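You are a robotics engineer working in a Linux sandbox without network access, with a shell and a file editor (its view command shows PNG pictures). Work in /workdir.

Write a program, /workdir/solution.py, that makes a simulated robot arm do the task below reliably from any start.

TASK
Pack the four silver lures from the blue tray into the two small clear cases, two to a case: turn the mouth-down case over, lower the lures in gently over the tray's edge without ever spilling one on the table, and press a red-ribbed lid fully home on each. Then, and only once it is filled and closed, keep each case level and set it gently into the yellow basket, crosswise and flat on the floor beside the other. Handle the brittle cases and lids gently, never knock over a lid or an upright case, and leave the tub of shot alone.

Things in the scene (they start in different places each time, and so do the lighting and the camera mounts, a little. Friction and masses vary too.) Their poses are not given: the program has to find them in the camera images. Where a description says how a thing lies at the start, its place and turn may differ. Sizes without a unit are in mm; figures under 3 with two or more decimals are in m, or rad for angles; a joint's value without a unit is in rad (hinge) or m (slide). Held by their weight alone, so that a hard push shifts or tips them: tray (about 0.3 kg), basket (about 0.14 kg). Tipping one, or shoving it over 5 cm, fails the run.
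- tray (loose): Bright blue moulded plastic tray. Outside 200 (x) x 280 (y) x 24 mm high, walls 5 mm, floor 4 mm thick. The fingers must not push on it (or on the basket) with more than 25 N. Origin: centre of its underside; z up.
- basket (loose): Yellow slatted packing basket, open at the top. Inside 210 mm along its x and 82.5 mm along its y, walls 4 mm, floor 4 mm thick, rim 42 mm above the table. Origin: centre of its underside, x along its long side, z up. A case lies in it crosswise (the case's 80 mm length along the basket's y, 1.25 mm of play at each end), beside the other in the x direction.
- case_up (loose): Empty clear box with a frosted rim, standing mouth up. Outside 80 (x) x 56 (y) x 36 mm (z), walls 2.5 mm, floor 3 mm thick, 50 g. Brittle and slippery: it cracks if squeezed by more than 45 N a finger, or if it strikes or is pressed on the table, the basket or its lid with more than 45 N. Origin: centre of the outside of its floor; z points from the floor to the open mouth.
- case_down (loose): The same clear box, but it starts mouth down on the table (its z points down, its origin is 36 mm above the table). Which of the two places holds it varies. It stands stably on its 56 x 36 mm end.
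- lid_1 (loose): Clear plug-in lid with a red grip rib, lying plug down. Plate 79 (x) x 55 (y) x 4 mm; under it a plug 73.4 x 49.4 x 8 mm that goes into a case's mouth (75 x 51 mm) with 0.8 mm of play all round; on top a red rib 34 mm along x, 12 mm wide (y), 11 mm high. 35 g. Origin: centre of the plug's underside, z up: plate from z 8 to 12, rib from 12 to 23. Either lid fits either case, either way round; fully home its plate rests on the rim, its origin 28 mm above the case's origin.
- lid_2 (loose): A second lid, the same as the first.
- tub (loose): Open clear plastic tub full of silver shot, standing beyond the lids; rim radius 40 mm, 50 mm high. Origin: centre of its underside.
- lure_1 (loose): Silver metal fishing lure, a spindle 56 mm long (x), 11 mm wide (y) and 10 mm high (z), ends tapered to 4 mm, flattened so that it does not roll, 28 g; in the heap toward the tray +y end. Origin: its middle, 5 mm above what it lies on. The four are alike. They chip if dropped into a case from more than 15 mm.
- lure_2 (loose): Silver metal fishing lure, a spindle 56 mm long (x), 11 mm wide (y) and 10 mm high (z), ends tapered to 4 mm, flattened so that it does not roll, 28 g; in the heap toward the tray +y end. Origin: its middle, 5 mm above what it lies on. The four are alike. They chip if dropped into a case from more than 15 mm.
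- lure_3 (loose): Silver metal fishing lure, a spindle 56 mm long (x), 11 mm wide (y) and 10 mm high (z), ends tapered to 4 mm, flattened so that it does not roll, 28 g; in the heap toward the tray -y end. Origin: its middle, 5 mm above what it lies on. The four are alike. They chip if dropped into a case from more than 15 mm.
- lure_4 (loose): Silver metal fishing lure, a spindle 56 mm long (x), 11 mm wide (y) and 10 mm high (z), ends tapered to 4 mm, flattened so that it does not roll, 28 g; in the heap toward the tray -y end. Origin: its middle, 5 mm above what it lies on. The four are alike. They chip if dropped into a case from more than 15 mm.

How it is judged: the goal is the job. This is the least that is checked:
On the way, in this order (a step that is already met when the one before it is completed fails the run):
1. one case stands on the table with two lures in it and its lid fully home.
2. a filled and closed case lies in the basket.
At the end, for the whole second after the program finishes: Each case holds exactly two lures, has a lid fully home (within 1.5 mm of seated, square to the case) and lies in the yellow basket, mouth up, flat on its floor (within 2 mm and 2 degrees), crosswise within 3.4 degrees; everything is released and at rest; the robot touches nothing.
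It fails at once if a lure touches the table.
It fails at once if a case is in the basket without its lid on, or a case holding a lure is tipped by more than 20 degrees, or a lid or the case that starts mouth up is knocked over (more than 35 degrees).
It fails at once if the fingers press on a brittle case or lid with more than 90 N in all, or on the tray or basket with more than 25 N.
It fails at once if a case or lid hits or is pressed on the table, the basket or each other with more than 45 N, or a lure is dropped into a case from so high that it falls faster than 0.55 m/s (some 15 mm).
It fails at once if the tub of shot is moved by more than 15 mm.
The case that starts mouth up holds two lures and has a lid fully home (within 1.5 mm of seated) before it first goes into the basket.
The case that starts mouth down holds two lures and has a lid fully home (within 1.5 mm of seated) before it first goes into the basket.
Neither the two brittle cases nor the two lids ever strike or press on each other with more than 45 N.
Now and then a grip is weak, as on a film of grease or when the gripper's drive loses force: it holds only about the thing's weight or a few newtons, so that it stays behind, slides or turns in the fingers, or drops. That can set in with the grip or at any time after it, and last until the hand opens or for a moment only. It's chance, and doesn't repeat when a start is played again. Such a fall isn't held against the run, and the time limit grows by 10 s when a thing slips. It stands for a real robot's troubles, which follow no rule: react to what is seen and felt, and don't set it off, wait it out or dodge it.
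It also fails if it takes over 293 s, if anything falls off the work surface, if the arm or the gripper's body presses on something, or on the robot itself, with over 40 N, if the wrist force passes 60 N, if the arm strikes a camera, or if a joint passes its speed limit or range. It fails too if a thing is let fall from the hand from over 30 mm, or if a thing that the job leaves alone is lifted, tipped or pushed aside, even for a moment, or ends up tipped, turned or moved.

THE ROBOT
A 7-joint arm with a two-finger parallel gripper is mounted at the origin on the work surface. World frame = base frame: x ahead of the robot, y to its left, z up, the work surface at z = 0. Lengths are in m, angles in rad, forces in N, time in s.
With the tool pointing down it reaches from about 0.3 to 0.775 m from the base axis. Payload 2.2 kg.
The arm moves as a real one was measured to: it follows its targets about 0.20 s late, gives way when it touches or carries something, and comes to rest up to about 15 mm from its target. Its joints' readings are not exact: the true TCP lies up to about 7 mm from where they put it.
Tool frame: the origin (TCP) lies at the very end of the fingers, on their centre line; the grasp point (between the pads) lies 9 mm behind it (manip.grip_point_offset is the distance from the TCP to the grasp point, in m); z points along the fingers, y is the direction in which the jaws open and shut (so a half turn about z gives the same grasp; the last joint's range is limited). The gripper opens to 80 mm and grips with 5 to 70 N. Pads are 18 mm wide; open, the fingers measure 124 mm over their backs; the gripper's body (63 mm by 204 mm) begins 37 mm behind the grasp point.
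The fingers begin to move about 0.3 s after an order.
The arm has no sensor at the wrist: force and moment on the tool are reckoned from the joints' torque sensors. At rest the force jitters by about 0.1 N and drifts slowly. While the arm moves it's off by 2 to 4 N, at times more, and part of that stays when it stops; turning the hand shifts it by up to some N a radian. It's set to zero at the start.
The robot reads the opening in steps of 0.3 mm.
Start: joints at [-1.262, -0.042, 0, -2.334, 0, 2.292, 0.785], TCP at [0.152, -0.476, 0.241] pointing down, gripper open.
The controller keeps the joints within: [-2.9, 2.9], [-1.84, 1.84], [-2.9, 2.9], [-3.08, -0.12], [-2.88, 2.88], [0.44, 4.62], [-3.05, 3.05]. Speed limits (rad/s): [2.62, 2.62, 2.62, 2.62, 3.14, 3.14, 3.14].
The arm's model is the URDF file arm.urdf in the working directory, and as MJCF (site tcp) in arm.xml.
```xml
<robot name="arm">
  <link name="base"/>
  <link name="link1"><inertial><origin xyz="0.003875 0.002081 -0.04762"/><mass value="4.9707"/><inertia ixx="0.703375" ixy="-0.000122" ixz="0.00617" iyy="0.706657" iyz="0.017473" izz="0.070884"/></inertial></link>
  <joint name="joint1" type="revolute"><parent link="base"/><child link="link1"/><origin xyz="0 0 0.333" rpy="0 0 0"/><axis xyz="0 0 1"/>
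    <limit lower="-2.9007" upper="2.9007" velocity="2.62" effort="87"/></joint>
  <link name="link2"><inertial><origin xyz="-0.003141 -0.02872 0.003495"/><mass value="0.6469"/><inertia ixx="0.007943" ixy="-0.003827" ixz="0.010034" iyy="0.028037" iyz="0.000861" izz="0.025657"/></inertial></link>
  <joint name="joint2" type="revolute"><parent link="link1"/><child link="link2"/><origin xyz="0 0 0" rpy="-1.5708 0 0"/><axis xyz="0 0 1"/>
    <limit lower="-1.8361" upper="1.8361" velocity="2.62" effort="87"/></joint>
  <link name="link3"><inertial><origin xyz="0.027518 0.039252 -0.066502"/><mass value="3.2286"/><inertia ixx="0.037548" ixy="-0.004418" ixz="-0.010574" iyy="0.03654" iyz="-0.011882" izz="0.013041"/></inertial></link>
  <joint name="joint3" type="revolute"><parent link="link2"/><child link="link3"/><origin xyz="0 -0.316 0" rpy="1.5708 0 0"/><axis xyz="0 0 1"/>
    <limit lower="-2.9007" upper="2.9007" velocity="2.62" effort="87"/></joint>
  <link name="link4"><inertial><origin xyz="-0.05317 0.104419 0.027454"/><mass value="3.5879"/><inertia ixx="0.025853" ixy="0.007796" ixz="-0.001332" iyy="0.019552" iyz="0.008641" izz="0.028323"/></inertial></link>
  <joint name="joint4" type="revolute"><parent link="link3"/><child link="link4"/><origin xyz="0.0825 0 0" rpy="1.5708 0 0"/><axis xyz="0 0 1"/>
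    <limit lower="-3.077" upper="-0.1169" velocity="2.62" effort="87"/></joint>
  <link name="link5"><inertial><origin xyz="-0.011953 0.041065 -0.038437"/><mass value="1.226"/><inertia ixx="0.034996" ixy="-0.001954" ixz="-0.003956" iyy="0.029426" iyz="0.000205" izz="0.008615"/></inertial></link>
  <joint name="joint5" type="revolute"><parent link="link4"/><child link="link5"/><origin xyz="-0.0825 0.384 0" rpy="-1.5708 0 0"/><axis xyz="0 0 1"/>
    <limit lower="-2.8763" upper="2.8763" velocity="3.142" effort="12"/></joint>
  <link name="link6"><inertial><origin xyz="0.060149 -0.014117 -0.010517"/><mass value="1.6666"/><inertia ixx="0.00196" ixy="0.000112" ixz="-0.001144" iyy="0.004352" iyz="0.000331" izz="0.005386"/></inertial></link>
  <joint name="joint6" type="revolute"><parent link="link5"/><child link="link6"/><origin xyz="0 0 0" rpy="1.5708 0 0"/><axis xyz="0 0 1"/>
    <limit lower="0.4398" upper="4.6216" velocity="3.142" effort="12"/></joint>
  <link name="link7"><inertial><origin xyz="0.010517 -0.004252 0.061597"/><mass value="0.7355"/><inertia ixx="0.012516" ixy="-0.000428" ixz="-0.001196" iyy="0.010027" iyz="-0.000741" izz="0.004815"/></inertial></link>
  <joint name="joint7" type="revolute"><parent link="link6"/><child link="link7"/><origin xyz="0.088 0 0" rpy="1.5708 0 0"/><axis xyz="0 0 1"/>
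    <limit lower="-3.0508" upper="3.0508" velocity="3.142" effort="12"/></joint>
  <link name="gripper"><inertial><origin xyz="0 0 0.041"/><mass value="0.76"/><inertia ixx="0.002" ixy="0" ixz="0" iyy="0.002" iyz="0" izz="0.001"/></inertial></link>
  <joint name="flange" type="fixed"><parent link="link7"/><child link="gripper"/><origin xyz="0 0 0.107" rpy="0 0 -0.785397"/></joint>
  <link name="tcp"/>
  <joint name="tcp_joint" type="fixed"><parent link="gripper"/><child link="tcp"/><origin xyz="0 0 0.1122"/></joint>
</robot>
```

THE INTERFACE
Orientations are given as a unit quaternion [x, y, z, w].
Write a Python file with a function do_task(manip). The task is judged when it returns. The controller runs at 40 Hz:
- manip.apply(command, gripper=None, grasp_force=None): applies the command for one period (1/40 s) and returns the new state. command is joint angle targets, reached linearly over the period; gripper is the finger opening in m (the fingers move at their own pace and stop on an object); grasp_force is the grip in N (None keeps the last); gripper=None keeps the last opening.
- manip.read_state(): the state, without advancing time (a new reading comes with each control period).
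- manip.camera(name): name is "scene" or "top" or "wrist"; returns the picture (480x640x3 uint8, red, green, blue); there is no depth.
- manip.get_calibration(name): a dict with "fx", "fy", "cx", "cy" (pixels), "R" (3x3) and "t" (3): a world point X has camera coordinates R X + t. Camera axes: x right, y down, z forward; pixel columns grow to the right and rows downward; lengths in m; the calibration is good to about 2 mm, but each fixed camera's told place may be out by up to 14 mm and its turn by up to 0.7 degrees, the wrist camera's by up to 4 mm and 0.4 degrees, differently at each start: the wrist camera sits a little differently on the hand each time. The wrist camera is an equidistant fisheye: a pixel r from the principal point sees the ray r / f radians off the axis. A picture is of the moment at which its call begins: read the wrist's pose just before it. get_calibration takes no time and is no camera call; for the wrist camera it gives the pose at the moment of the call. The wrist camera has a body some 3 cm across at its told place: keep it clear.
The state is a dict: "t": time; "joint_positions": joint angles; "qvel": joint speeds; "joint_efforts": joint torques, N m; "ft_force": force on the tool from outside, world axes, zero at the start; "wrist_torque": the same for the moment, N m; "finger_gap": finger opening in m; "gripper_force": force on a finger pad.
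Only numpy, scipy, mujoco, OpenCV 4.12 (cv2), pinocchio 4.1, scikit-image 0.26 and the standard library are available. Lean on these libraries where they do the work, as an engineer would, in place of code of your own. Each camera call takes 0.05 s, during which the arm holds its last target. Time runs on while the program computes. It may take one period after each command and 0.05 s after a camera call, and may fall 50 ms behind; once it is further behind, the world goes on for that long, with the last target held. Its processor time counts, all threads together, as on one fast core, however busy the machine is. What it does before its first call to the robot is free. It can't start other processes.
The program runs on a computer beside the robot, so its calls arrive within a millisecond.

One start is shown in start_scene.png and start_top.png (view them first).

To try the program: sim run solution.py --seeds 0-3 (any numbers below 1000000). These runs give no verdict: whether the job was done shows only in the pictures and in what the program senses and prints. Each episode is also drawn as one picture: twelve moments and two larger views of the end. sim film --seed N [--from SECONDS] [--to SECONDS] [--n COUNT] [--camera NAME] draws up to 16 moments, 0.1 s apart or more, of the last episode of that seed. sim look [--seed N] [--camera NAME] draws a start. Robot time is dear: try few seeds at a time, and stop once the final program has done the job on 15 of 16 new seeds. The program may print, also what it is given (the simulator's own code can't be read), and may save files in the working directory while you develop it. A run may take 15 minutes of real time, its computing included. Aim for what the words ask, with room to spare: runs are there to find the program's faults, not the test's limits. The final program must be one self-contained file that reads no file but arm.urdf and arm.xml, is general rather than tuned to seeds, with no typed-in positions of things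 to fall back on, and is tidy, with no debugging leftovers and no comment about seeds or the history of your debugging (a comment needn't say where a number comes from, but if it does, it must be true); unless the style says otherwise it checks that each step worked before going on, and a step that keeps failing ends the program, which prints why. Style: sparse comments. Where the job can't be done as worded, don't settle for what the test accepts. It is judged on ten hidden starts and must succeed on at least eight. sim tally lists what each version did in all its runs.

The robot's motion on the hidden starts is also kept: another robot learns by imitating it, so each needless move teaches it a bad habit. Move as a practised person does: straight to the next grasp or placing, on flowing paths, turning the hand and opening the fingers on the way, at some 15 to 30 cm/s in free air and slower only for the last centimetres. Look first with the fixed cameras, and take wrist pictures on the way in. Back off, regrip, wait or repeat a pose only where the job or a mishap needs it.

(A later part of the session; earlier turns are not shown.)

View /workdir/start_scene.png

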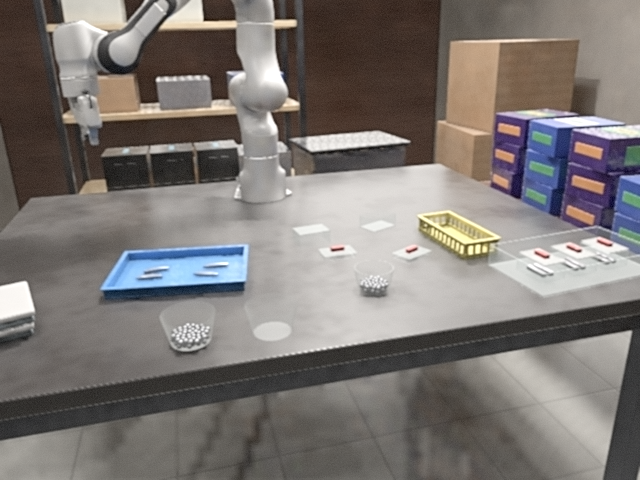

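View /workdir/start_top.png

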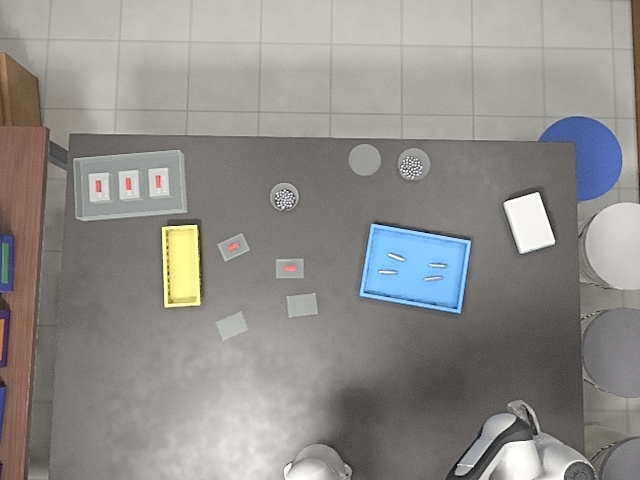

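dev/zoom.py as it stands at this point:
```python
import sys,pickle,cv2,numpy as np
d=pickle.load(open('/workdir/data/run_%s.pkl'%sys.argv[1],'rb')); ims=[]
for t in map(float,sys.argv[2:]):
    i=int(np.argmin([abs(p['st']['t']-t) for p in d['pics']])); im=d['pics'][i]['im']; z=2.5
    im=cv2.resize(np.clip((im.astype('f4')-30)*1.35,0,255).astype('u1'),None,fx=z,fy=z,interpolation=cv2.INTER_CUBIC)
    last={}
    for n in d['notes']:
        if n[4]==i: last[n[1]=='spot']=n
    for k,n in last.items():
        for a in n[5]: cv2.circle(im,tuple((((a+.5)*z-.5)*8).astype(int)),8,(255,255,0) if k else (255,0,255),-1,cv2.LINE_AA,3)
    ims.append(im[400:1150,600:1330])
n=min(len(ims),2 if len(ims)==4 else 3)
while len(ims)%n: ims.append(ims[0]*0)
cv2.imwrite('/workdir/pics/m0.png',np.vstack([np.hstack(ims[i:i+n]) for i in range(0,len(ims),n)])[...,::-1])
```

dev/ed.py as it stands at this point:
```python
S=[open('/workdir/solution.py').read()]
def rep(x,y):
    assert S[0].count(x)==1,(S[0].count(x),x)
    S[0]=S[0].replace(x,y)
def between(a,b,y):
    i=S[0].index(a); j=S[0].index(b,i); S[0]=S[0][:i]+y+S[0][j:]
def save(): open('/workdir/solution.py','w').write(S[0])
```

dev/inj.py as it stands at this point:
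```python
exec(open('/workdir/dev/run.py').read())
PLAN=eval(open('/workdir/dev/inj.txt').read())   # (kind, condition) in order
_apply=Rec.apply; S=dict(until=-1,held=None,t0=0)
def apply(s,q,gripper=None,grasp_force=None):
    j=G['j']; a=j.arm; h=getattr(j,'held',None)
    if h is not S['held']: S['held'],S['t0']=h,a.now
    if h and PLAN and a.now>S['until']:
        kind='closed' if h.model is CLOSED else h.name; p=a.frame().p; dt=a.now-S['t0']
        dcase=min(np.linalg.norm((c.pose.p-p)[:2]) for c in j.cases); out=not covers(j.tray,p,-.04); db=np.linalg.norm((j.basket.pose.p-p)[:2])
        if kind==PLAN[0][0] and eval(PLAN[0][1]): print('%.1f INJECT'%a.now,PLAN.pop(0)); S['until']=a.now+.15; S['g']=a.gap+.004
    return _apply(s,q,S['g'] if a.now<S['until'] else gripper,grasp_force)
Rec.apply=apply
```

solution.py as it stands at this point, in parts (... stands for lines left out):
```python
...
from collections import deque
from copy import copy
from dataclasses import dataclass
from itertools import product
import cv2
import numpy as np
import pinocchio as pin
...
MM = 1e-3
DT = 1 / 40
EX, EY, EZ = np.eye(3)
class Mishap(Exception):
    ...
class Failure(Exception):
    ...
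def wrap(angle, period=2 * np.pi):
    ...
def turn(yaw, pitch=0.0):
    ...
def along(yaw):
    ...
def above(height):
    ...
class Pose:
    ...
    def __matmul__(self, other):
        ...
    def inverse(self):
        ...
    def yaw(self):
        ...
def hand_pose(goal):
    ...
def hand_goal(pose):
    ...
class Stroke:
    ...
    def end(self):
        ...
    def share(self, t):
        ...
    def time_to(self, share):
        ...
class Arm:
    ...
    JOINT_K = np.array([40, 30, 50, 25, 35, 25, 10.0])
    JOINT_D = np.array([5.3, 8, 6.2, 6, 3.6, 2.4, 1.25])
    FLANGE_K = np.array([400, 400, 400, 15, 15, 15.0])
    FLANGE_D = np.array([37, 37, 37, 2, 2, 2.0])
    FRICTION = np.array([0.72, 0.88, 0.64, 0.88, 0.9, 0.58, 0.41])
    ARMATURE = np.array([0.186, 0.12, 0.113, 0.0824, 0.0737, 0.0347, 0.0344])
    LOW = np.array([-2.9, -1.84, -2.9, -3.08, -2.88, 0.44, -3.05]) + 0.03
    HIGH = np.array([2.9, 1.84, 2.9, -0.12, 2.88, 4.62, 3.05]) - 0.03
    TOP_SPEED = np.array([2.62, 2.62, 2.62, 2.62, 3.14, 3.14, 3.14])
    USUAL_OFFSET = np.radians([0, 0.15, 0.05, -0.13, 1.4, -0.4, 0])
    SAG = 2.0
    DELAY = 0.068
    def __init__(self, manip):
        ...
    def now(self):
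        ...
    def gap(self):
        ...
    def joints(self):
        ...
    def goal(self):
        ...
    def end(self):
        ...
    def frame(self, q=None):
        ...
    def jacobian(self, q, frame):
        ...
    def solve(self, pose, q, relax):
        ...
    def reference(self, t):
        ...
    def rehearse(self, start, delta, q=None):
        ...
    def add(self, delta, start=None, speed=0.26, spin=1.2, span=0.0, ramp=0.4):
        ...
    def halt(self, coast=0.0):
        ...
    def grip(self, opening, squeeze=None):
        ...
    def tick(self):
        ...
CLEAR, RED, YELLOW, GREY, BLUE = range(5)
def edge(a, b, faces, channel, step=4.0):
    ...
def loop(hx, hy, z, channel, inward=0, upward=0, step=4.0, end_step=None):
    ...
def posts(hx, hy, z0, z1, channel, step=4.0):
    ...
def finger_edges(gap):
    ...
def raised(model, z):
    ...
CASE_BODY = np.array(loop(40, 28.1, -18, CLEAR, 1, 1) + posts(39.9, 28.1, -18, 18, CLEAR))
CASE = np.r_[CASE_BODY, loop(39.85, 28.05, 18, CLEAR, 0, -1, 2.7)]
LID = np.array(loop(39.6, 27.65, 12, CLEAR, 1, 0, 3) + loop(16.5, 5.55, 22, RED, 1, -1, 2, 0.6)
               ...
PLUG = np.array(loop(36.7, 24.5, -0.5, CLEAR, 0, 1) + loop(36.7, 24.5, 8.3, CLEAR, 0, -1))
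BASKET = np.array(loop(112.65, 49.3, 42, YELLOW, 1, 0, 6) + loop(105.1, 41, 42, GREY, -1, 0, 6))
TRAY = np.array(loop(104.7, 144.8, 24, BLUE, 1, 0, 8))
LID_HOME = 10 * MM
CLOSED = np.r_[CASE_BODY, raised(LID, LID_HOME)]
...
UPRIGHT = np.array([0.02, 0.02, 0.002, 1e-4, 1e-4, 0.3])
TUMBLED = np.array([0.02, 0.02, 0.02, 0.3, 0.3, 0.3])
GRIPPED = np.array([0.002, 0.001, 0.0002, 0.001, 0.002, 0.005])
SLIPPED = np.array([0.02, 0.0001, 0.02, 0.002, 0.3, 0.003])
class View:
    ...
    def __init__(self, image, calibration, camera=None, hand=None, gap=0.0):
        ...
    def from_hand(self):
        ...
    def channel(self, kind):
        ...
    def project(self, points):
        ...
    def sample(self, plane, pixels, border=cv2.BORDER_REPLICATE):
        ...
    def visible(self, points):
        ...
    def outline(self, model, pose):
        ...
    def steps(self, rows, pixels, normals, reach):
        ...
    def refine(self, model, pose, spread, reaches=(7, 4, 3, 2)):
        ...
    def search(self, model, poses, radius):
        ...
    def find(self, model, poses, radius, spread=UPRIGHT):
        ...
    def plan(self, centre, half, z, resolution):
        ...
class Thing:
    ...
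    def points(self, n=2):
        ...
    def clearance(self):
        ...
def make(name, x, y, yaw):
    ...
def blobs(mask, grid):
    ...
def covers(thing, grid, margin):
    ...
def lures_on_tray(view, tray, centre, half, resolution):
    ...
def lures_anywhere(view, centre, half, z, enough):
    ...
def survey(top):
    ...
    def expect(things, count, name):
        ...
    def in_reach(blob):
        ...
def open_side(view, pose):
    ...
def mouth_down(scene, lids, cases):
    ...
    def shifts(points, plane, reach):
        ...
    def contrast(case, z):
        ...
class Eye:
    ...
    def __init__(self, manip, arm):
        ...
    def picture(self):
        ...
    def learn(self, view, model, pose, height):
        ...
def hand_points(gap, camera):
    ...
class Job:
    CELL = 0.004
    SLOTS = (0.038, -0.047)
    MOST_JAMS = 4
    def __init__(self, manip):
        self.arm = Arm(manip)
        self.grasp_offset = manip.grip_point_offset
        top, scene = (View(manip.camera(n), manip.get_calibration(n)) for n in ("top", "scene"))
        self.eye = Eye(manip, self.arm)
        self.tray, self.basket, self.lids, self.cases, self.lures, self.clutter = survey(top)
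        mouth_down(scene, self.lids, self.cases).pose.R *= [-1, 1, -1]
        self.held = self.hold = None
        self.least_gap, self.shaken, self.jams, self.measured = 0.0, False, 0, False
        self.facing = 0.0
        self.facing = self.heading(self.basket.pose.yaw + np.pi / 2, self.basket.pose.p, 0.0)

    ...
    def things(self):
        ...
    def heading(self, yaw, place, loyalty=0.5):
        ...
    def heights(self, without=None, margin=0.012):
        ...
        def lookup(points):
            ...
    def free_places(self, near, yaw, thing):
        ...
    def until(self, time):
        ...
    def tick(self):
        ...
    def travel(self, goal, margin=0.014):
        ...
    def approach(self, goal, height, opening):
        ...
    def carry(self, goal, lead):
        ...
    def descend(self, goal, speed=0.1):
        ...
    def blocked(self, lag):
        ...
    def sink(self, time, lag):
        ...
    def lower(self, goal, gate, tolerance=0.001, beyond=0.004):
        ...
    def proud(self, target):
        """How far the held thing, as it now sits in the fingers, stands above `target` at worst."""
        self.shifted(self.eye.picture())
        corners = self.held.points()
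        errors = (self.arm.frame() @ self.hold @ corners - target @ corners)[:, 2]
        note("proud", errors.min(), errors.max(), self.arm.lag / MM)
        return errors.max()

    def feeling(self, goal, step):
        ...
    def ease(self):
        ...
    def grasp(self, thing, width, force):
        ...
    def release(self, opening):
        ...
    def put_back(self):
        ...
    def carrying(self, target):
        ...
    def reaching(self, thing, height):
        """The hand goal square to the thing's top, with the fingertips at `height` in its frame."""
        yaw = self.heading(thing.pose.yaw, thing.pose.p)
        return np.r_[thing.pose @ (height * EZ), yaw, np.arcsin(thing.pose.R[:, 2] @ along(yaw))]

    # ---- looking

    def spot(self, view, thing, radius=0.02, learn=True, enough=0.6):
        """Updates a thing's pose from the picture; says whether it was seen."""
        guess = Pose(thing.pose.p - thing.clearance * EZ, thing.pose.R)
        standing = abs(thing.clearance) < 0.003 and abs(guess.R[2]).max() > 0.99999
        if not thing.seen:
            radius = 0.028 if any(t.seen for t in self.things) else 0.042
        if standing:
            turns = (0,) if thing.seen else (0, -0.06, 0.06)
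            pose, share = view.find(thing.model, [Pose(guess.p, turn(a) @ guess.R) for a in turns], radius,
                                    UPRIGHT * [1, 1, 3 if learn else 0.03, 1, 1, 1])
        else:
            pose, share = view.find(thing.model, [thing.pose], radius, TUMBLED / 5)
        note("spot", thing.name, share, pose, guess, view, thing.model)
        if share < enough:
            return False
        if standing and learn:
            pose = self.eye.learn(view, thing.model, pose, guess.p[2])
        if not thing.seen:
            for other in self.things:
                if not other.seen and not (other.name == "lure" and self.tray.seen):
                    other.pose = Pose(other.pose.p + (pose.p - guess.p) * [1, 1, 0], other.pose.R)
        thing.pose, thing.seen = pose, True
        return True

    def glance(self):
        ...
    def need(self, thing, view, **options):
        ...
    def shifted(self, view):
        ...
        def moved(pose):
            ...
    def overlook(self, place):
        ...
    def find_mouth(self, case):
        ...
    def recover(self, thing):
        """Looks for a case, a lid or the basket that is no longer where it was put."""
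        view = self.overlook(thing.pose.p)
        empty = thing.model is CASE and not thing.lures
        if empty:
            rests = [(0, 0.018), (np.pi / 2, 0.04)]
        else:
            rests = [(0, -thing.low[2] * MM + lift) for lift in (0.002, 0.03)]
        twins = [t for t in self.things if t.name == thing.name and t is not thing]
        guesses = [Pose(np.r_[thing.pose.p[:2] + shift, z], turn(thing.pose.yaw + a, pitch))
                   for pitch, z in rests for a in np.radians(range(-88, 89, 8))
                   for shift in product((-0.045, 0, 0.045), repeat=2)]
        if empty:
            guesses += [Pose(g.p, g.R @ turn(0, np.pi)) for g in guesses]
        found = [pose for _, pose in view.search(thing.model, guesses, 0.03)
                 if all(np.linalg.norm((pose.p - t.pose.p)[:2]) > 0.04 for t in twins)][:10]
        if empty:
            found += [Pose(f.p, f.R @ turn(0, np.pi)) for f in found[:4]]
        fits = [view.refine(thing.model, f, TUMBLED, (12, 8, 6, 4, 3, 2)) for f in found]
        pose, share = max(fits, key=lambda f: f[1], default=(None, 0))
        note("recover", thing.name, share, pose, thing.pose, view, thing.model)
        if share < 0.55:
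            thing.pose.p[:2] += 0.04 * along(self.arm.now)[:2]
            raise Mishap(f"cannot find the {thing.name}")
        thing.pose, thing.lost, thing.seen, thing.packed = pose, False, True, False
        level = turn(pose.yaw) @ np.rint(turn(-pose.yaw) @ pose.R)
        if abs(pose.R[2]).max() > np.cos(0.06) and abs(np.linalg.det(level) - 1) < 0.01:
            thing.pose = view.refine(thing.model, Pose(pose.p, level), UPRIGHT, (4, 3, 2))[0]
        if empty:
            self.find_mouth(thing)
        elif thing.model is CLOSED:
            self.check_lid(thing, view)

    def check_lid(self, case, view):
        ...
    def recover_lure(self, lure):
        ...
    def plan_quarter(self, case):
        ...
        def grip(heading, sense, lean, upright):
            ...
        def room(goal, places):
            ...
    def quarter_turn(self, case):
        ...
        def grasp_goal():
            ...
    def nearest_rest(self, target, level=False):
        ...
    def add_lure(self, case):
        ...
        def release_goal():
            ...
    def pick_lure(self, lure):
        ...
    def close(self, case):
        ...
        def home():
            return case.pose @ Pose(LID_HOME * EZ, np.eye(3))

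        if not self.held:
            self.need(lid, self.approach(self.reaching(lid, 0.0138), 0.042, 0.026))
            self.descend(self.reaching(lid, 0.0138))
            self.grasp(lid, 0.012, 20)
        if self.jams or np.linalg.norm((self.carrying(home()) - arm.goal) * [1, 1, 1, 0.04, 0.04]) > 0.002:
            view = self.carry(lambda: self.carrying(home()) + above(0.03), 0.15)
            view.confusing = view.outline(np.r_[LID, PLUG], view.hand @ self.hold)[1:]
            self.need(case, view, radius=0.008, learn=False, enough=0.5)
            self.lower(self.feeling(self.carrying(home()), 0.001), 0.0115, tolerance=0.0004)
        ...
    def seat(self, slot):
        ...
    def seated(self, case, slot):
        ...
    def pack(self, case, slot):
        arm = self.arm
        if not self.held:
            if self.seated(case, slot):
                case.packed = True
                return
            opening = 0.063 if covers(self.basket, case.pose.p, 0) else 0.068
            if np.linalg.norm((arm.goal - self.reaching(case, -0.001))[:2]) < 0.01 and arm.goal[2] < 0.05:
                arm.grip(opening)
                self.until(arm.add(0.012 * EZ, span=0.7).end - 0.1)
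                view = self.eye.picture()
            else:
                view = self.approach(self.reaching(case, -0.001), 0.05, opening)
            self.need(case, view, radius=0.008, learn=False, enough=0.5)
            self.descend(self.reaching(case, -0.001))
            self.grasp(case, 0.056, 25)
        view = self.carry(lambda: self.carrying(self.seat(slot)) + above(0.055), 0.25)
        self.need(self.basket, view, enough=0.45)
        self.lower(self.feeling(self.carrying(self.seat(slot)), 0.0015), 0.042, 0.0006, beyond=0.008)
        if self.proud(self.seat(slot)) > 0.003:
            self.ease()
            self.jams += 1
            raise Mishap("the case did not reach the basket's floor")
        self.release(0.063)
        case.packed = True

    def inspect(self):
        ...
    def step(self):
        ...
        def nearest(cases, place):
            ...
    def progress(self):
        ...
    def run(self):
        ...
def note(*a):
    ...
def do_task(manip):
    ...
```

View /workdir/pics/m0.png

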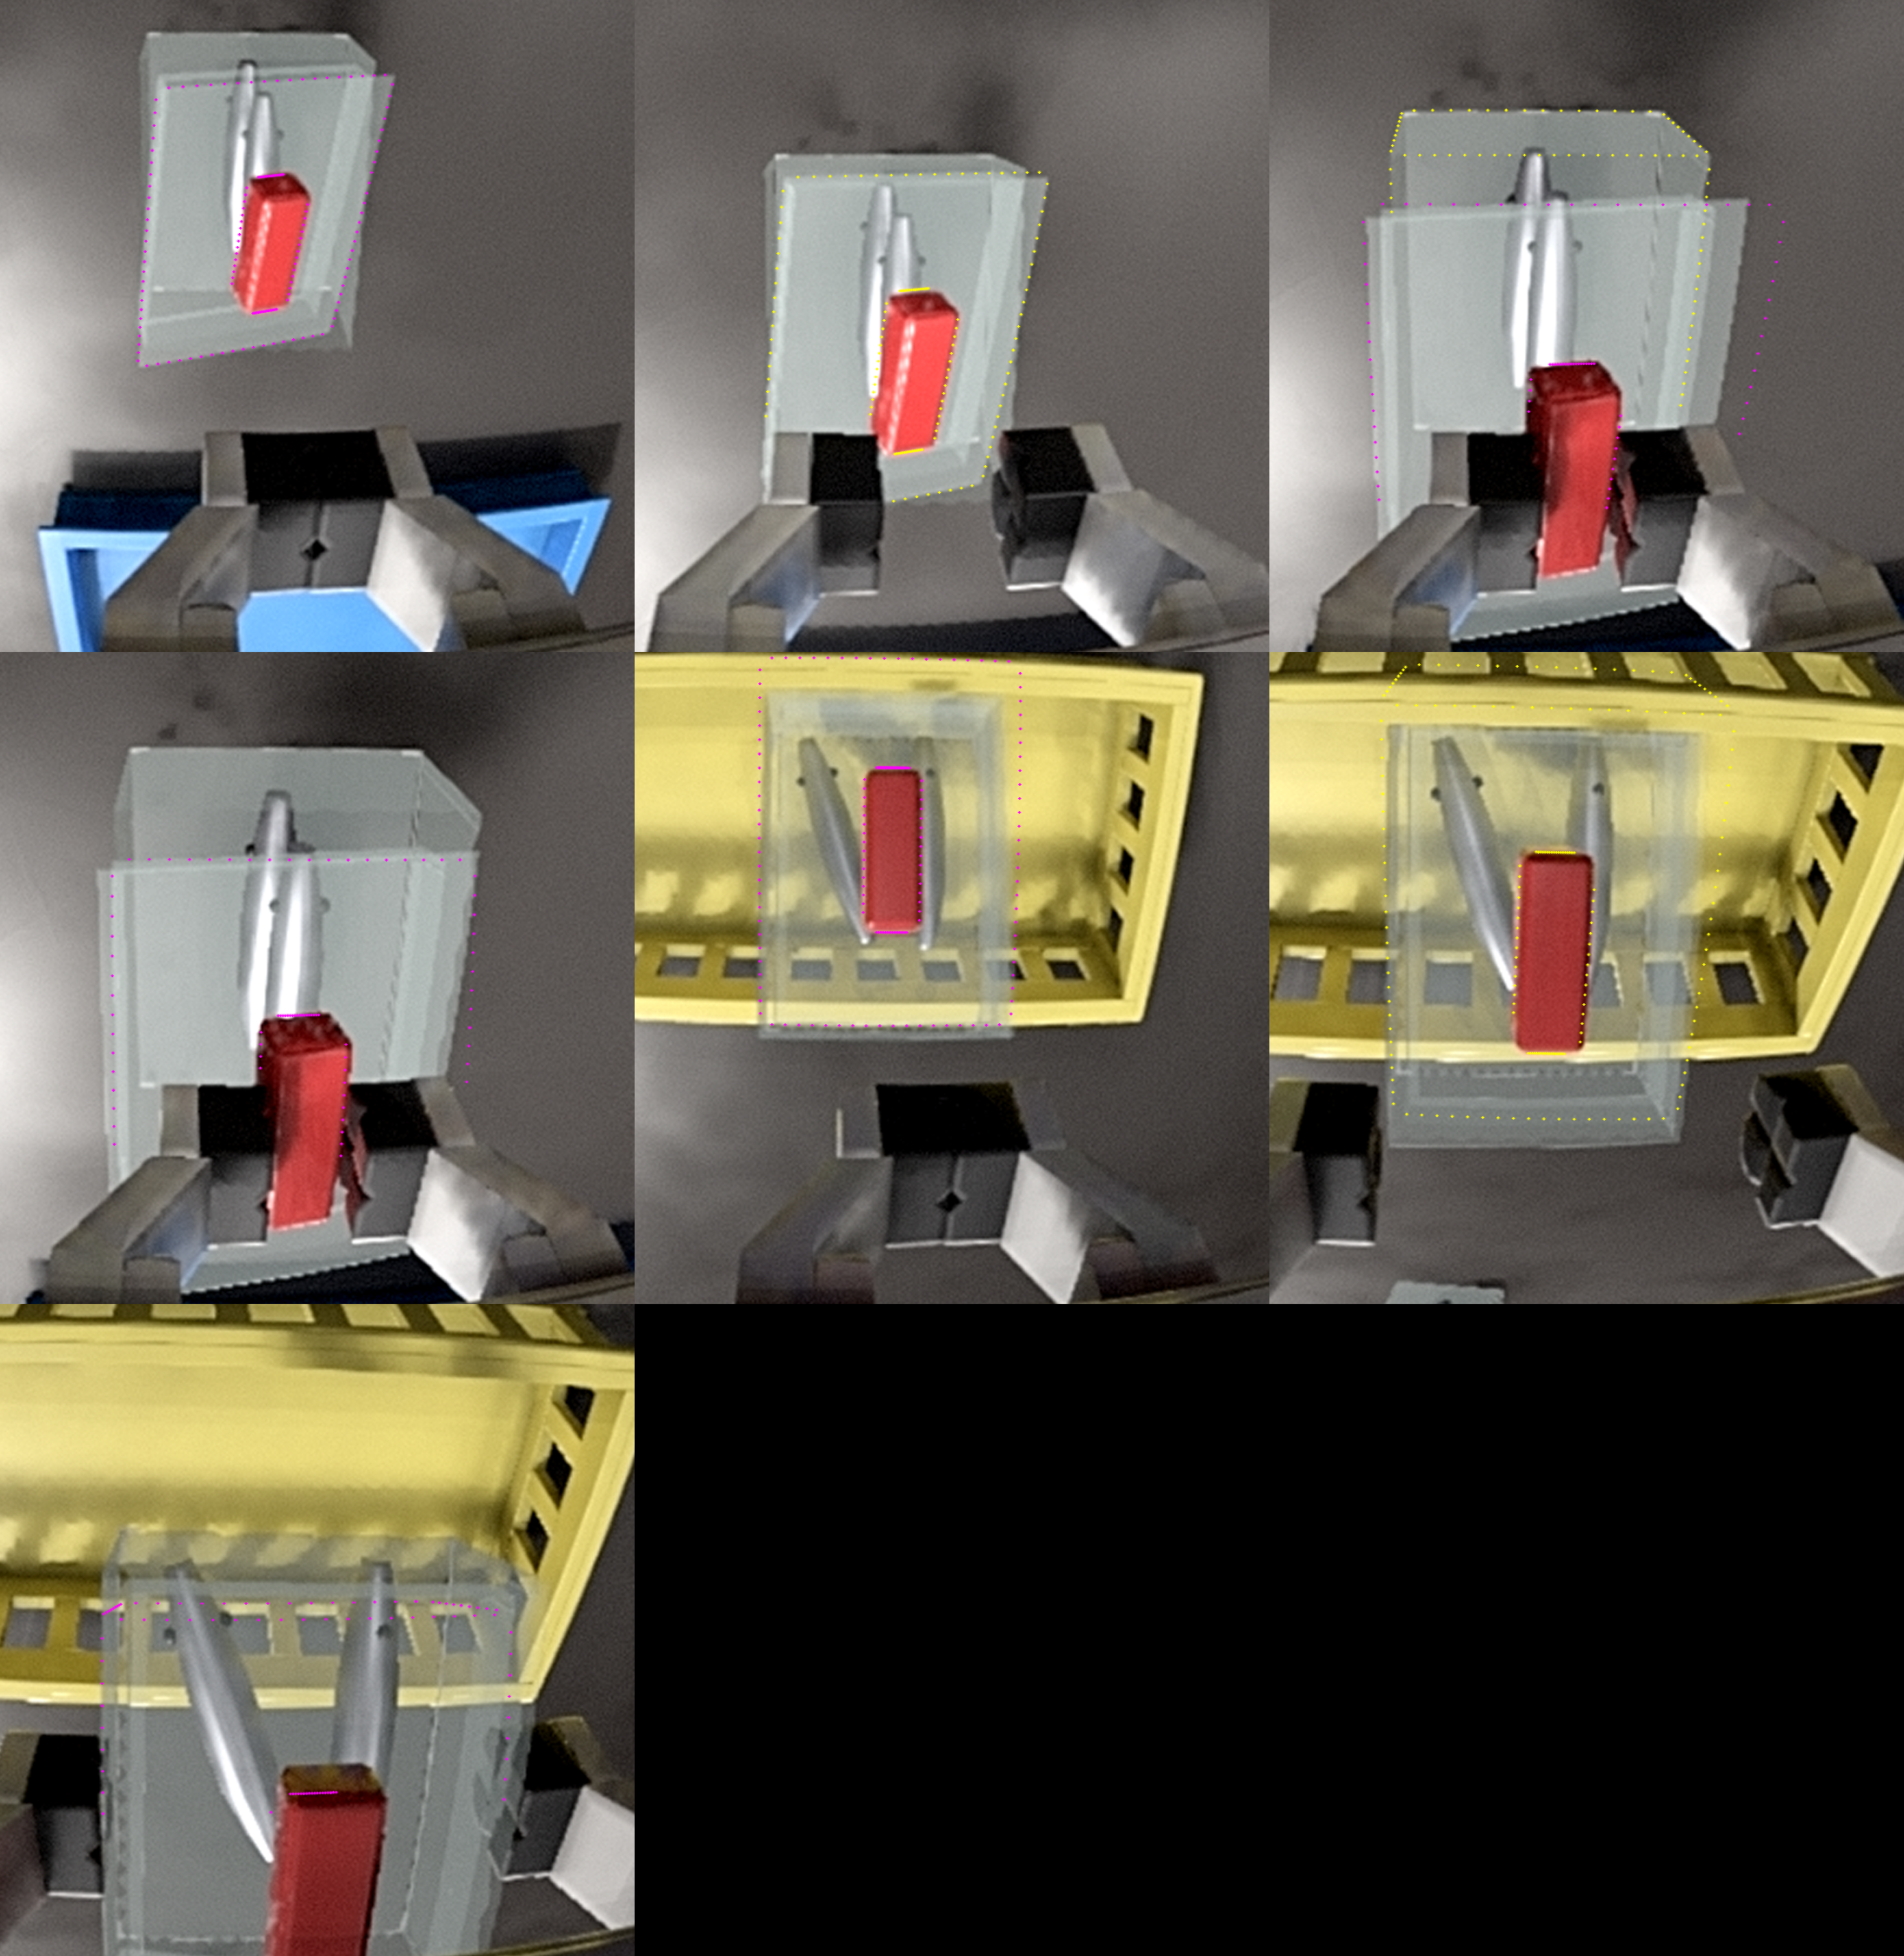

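```bash
cd /workdir; python3 dev/zoom.py 15213 41.1 51.9 53.3 54.6 55.9 60.3
```

View /workdir/pics/m0.png

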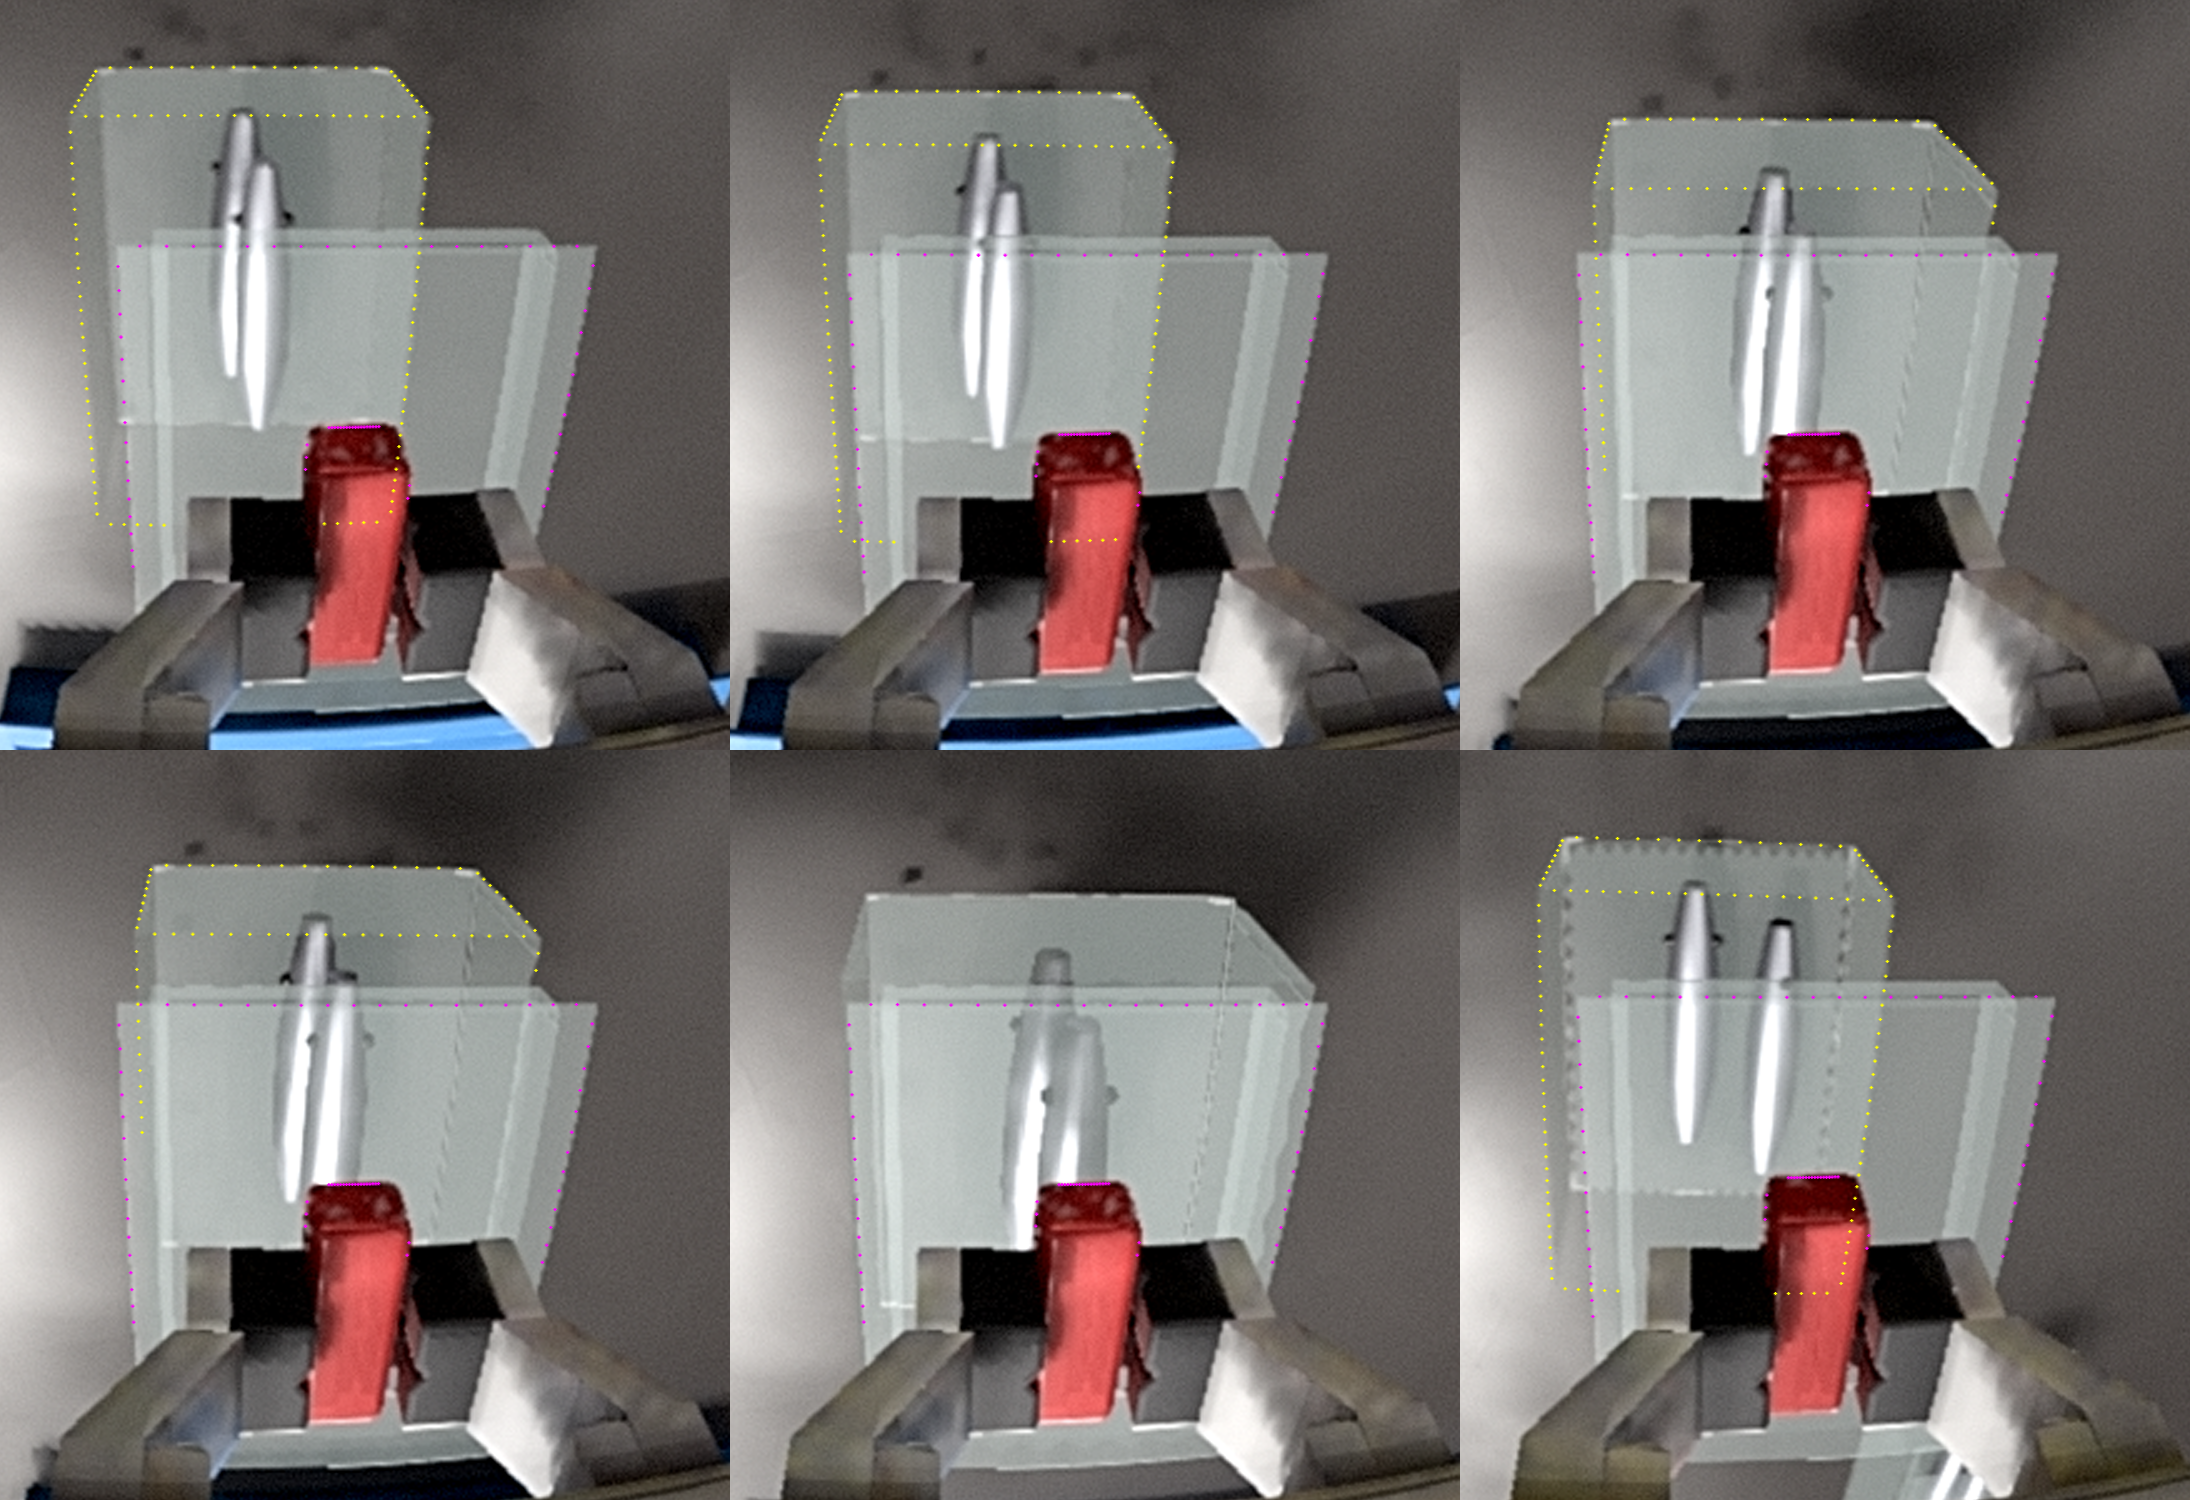

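```bash
cd /workdir/dev; python3 - <<'E'
from ed import *
rep("def spot(self, view, thing, radius=0.02, learn=True, enough=0.6):","def spot(self, view, thing, radius=0.02, learn=True, enough=0.5):")
rep("""        guess = Pose(thing.pose.p - thing.clearance * EZ, thing.pose.R)
        standing = abs(thing.clearance) < 0.003 and""","""        level = 0.0 if learn else self.level
        guess = Pose(thing.pose.p + (level - thing.clearance) * EZ, thing.pose.R)
        standing = abs(thing.clearance) < 0.0035 and""")
rep("""            pose = self.eye.learn(view, thing.model, pose, guess.p[2])
""","""            pose = self.eye.learn(view, thing.model, pose, guess.p[2])
            self.level = np.clip(pose.p[2] - guess.p[2], -0.002, 0.002)
""")
rep("""        self.facing = 0.0
""","""        self.level = 0.0  # the table's apparent height at the thing last measured
        self.facing = 0.0
""")
rep("self.need(case, view, radius=0.008, learn=False, enough=0.5)\n            self.lower","self.need(case, view, radius=0.008, learn=False, enough=0.35)\n            self.lower")
rep("self.need(case, view, radius=0.008, learn=False, enough=0.5)\n            self.descend","self.need(case, view, radius=0.008, learn=False, enough=0.45)\n            self.descend")
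rep("""        if share < 0.55:
            thing.pose.p[:2]""","""        if share < 0.5:
            thing.pose.p[:2]""")
rep("""        note("proud", errors.min(), errors.max(), self.arm.lag / MM)""","""        note("proud", errors.min(), errors.max(), self.arm.lag / MM, self.level)""")
save()
E
cd /workdir; echo "[('case','dt>.7'),('lure','out')]" > dev/inj.txt; sim run dev/inj.py --seeds 5 | cut -c1-200 | head -90
```

```text
seed 5: ran (89.18 s, 1.97 s of it while the program computed)
  peaks (forces smoothed over 0.04 s; joint_speed as a share of its limit): {'wrist_N': 7.83, 'joint_speed': 0.71}
  printed:
    0.3 plan 15.0 1750.8 [ 449.   -44.6   13.8 1789.5  610.9] [432.7 -61.2  40. ]
    4.8 INJECT ('case', 'dt>.7')
    5.4 hold case 0.01 d [ 0.1 -0.   0. ] [ 0. -0. -0.] p [-16.3  -0.    6.6]
    5.5 slid case 0.13 d [22.1  0.  17.4] [ 0.  55.7 -0. ] p [ 5.7  0.  24. ]
    5.3 s: cannot tell how the case sits in the fingers
    5.5 s: the case slipped out of the fingers
    7.5 recover case 1.00 d [ 10.8  29.6 -24.8] [110.9  36.1  10.2] p [454.8 -39.3  19.5]
    7.6 mouth [ 54.7  26.  205.3] 2 2 -4
    7.6 plan 15.0 1235.1 [ 461.5  -55.4   13.2 1987.6 -471.2] [434.2 -38.9  40. ]
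    8.6 spot case 0.92 d [ 0.6 -0.3  1.3] [0.  0.  0.3] p [454.9 -39.2  19.3]
    13.2 set -0.4
    13.6 plan 15.0 2352.4 [ 434.5  -37.1   57.  1835.3 -959.9] [435.6 -41.1  18. ]
    19.5 set -0.6
    22.9 INJECT ('lure', 'out')
    23.6 s: the lure slipped out of the fingers
    24.7 streaks [(0.67, array([515.,  17.,   7.]))]
    25.4 streaks [(0.47, array([515.,  17.,   5.]))]
    27.6 spot case 0.92 d [-4.8  2.2 -1.1] [ 0.  -0.   0.6] p [430.3 217.6  16.9]
    28.8 in -0.1 9.9
    35.5 in 0.7 10.8
    40.9 spot case 0.94 d [ 1.4 -1.2 -0.7] [ 0.   0.  -0.3] p [438.2 -42.8  17.3]
    42.1 in 0.0 10.8
    48.0 in -0.0 10.8
    49.9 spot lid 0.96 d [ 2.6 -1.2  0.3] [-0.   0.   0.4] p [679.3  54.    0.3]
    54.1 slid lid 0.97 d [ 0.2 -0.  -2.4] [ 0.  -0.7 -0. ] p [ 0.2 -0.  11.7]
    54.1 proud -0.6 0.6 [-0.5  0.2 -1.6] 0.2
    56.7 spot lid 1.00 d [-1.5  1.2  0.5] [-0.   0.   0.2] p [655.1 272.    0.5]
    60.6 proud -0.6 -0.4 [-0.6 -0.3 -1.6] 0.4
    64.0 spot basket 0.91 d [-2.4 -0.4  0.1] [0.  0.  0.1] p [448.4 418.6   0.1]
    65.5 hold case 0.42 d [-1.4  0.4 -0. ] [ 0. -0.  0.] p [-1.5  0.7 -0.9]
    65.6 hold case 0.50 d [-0.  -0.3  0. ] [-0. -0. -0.] p [-1.  -0.3  0. ]
    65.6 proud 25.0 34.8 [0.1 0.1 0.1] 0.0
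    65.5 s: the case did not reach the basket's floor
    65.8 hold case 0.46 d [-0.   0.1  0. ] [ 0. -0. -0.] p [-0.9  0.1  0. ]
    66.1 proud 59.5 60.2 [-1.7 -0.7 -3.5] 0.2
    66.0 s: the case did not reach the basket's floor
    67.3 hold case 0.52 d [-0.1 -0.2 -0. ] [-0. -0. -0.] p [-1.  -0.2  0. ]
    67.8 hold case 0.47 d [0.5 0.5 0. ] [0. 0. 0.] p [-0.4  0.5  0. ]
    67.8 proud 13.6 13.8 [-1.1 -0.7 -5.2] 0.0
    67.7 s: the case did not reach the basket's floor
    68.1 spot basket 0.76 d [-0.2 -0.6  0.1] [-0.   0.   0.2] p [448.7 417.5   0.1]
    69.4 hold case 0.50 d [0.1 0.1 0. ] [-0. -0. -0.] p [-0.8  0.1  0. ]
    69.4 proud 38.4 38.6 [-0.6 -0.3 -1.7] 0.0
    69.4 s: the case did not reach the basket's floor
    73.6 recover case 1.00 d [ 0.3  1.4 -8.5] [0.5 0.4 0.2] p [448.2 297.5  18. ]
    73.6 rise [-0.3 -0.1 -0.6 -0.3] 1000.0
    75.9 spot basket 0.91 d [-0.  -4.5 -0.1] [ 0.  -0.  -1.4] p [448.8 412.9  -0.1]
    77.3 hold case 0.53 d [-0.  -0.1  0. ] [ 0. -0.  0.] p [-0.3  0.1 -0.7]
    78.3 proud 0.3 0.5 [-0.3 -0.4 -2. ] -0.1
    81.0 spot case 0.90 d [-3.9 -0.8 -0. ] [-0.  -0.  -0.1] p [435.2 -43.3  17.9]
    86.4 proud 0.4 0.6 [-0.3 -0.4 -1.7] -0.5
    87.7 final case 0.59 d [-0.  -0.2 -1.6] [-0.1  0.1 -0.2] p [402.5 419.3  20.5]
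    87.7 final case 0.68 d [ 0.9 -0.7 -1.9] [-0.1  0.1 -0.1] p [487.7 407.5  20.4]
    offsets [0.0, 0.08, -0.12, -0.23, 1.44, -0.47, -0.0]
    saved /workdir/data/run_26658.pkl
seed 5 drawn, picture: /workdir/pics/film_34_5.png
1 run
```

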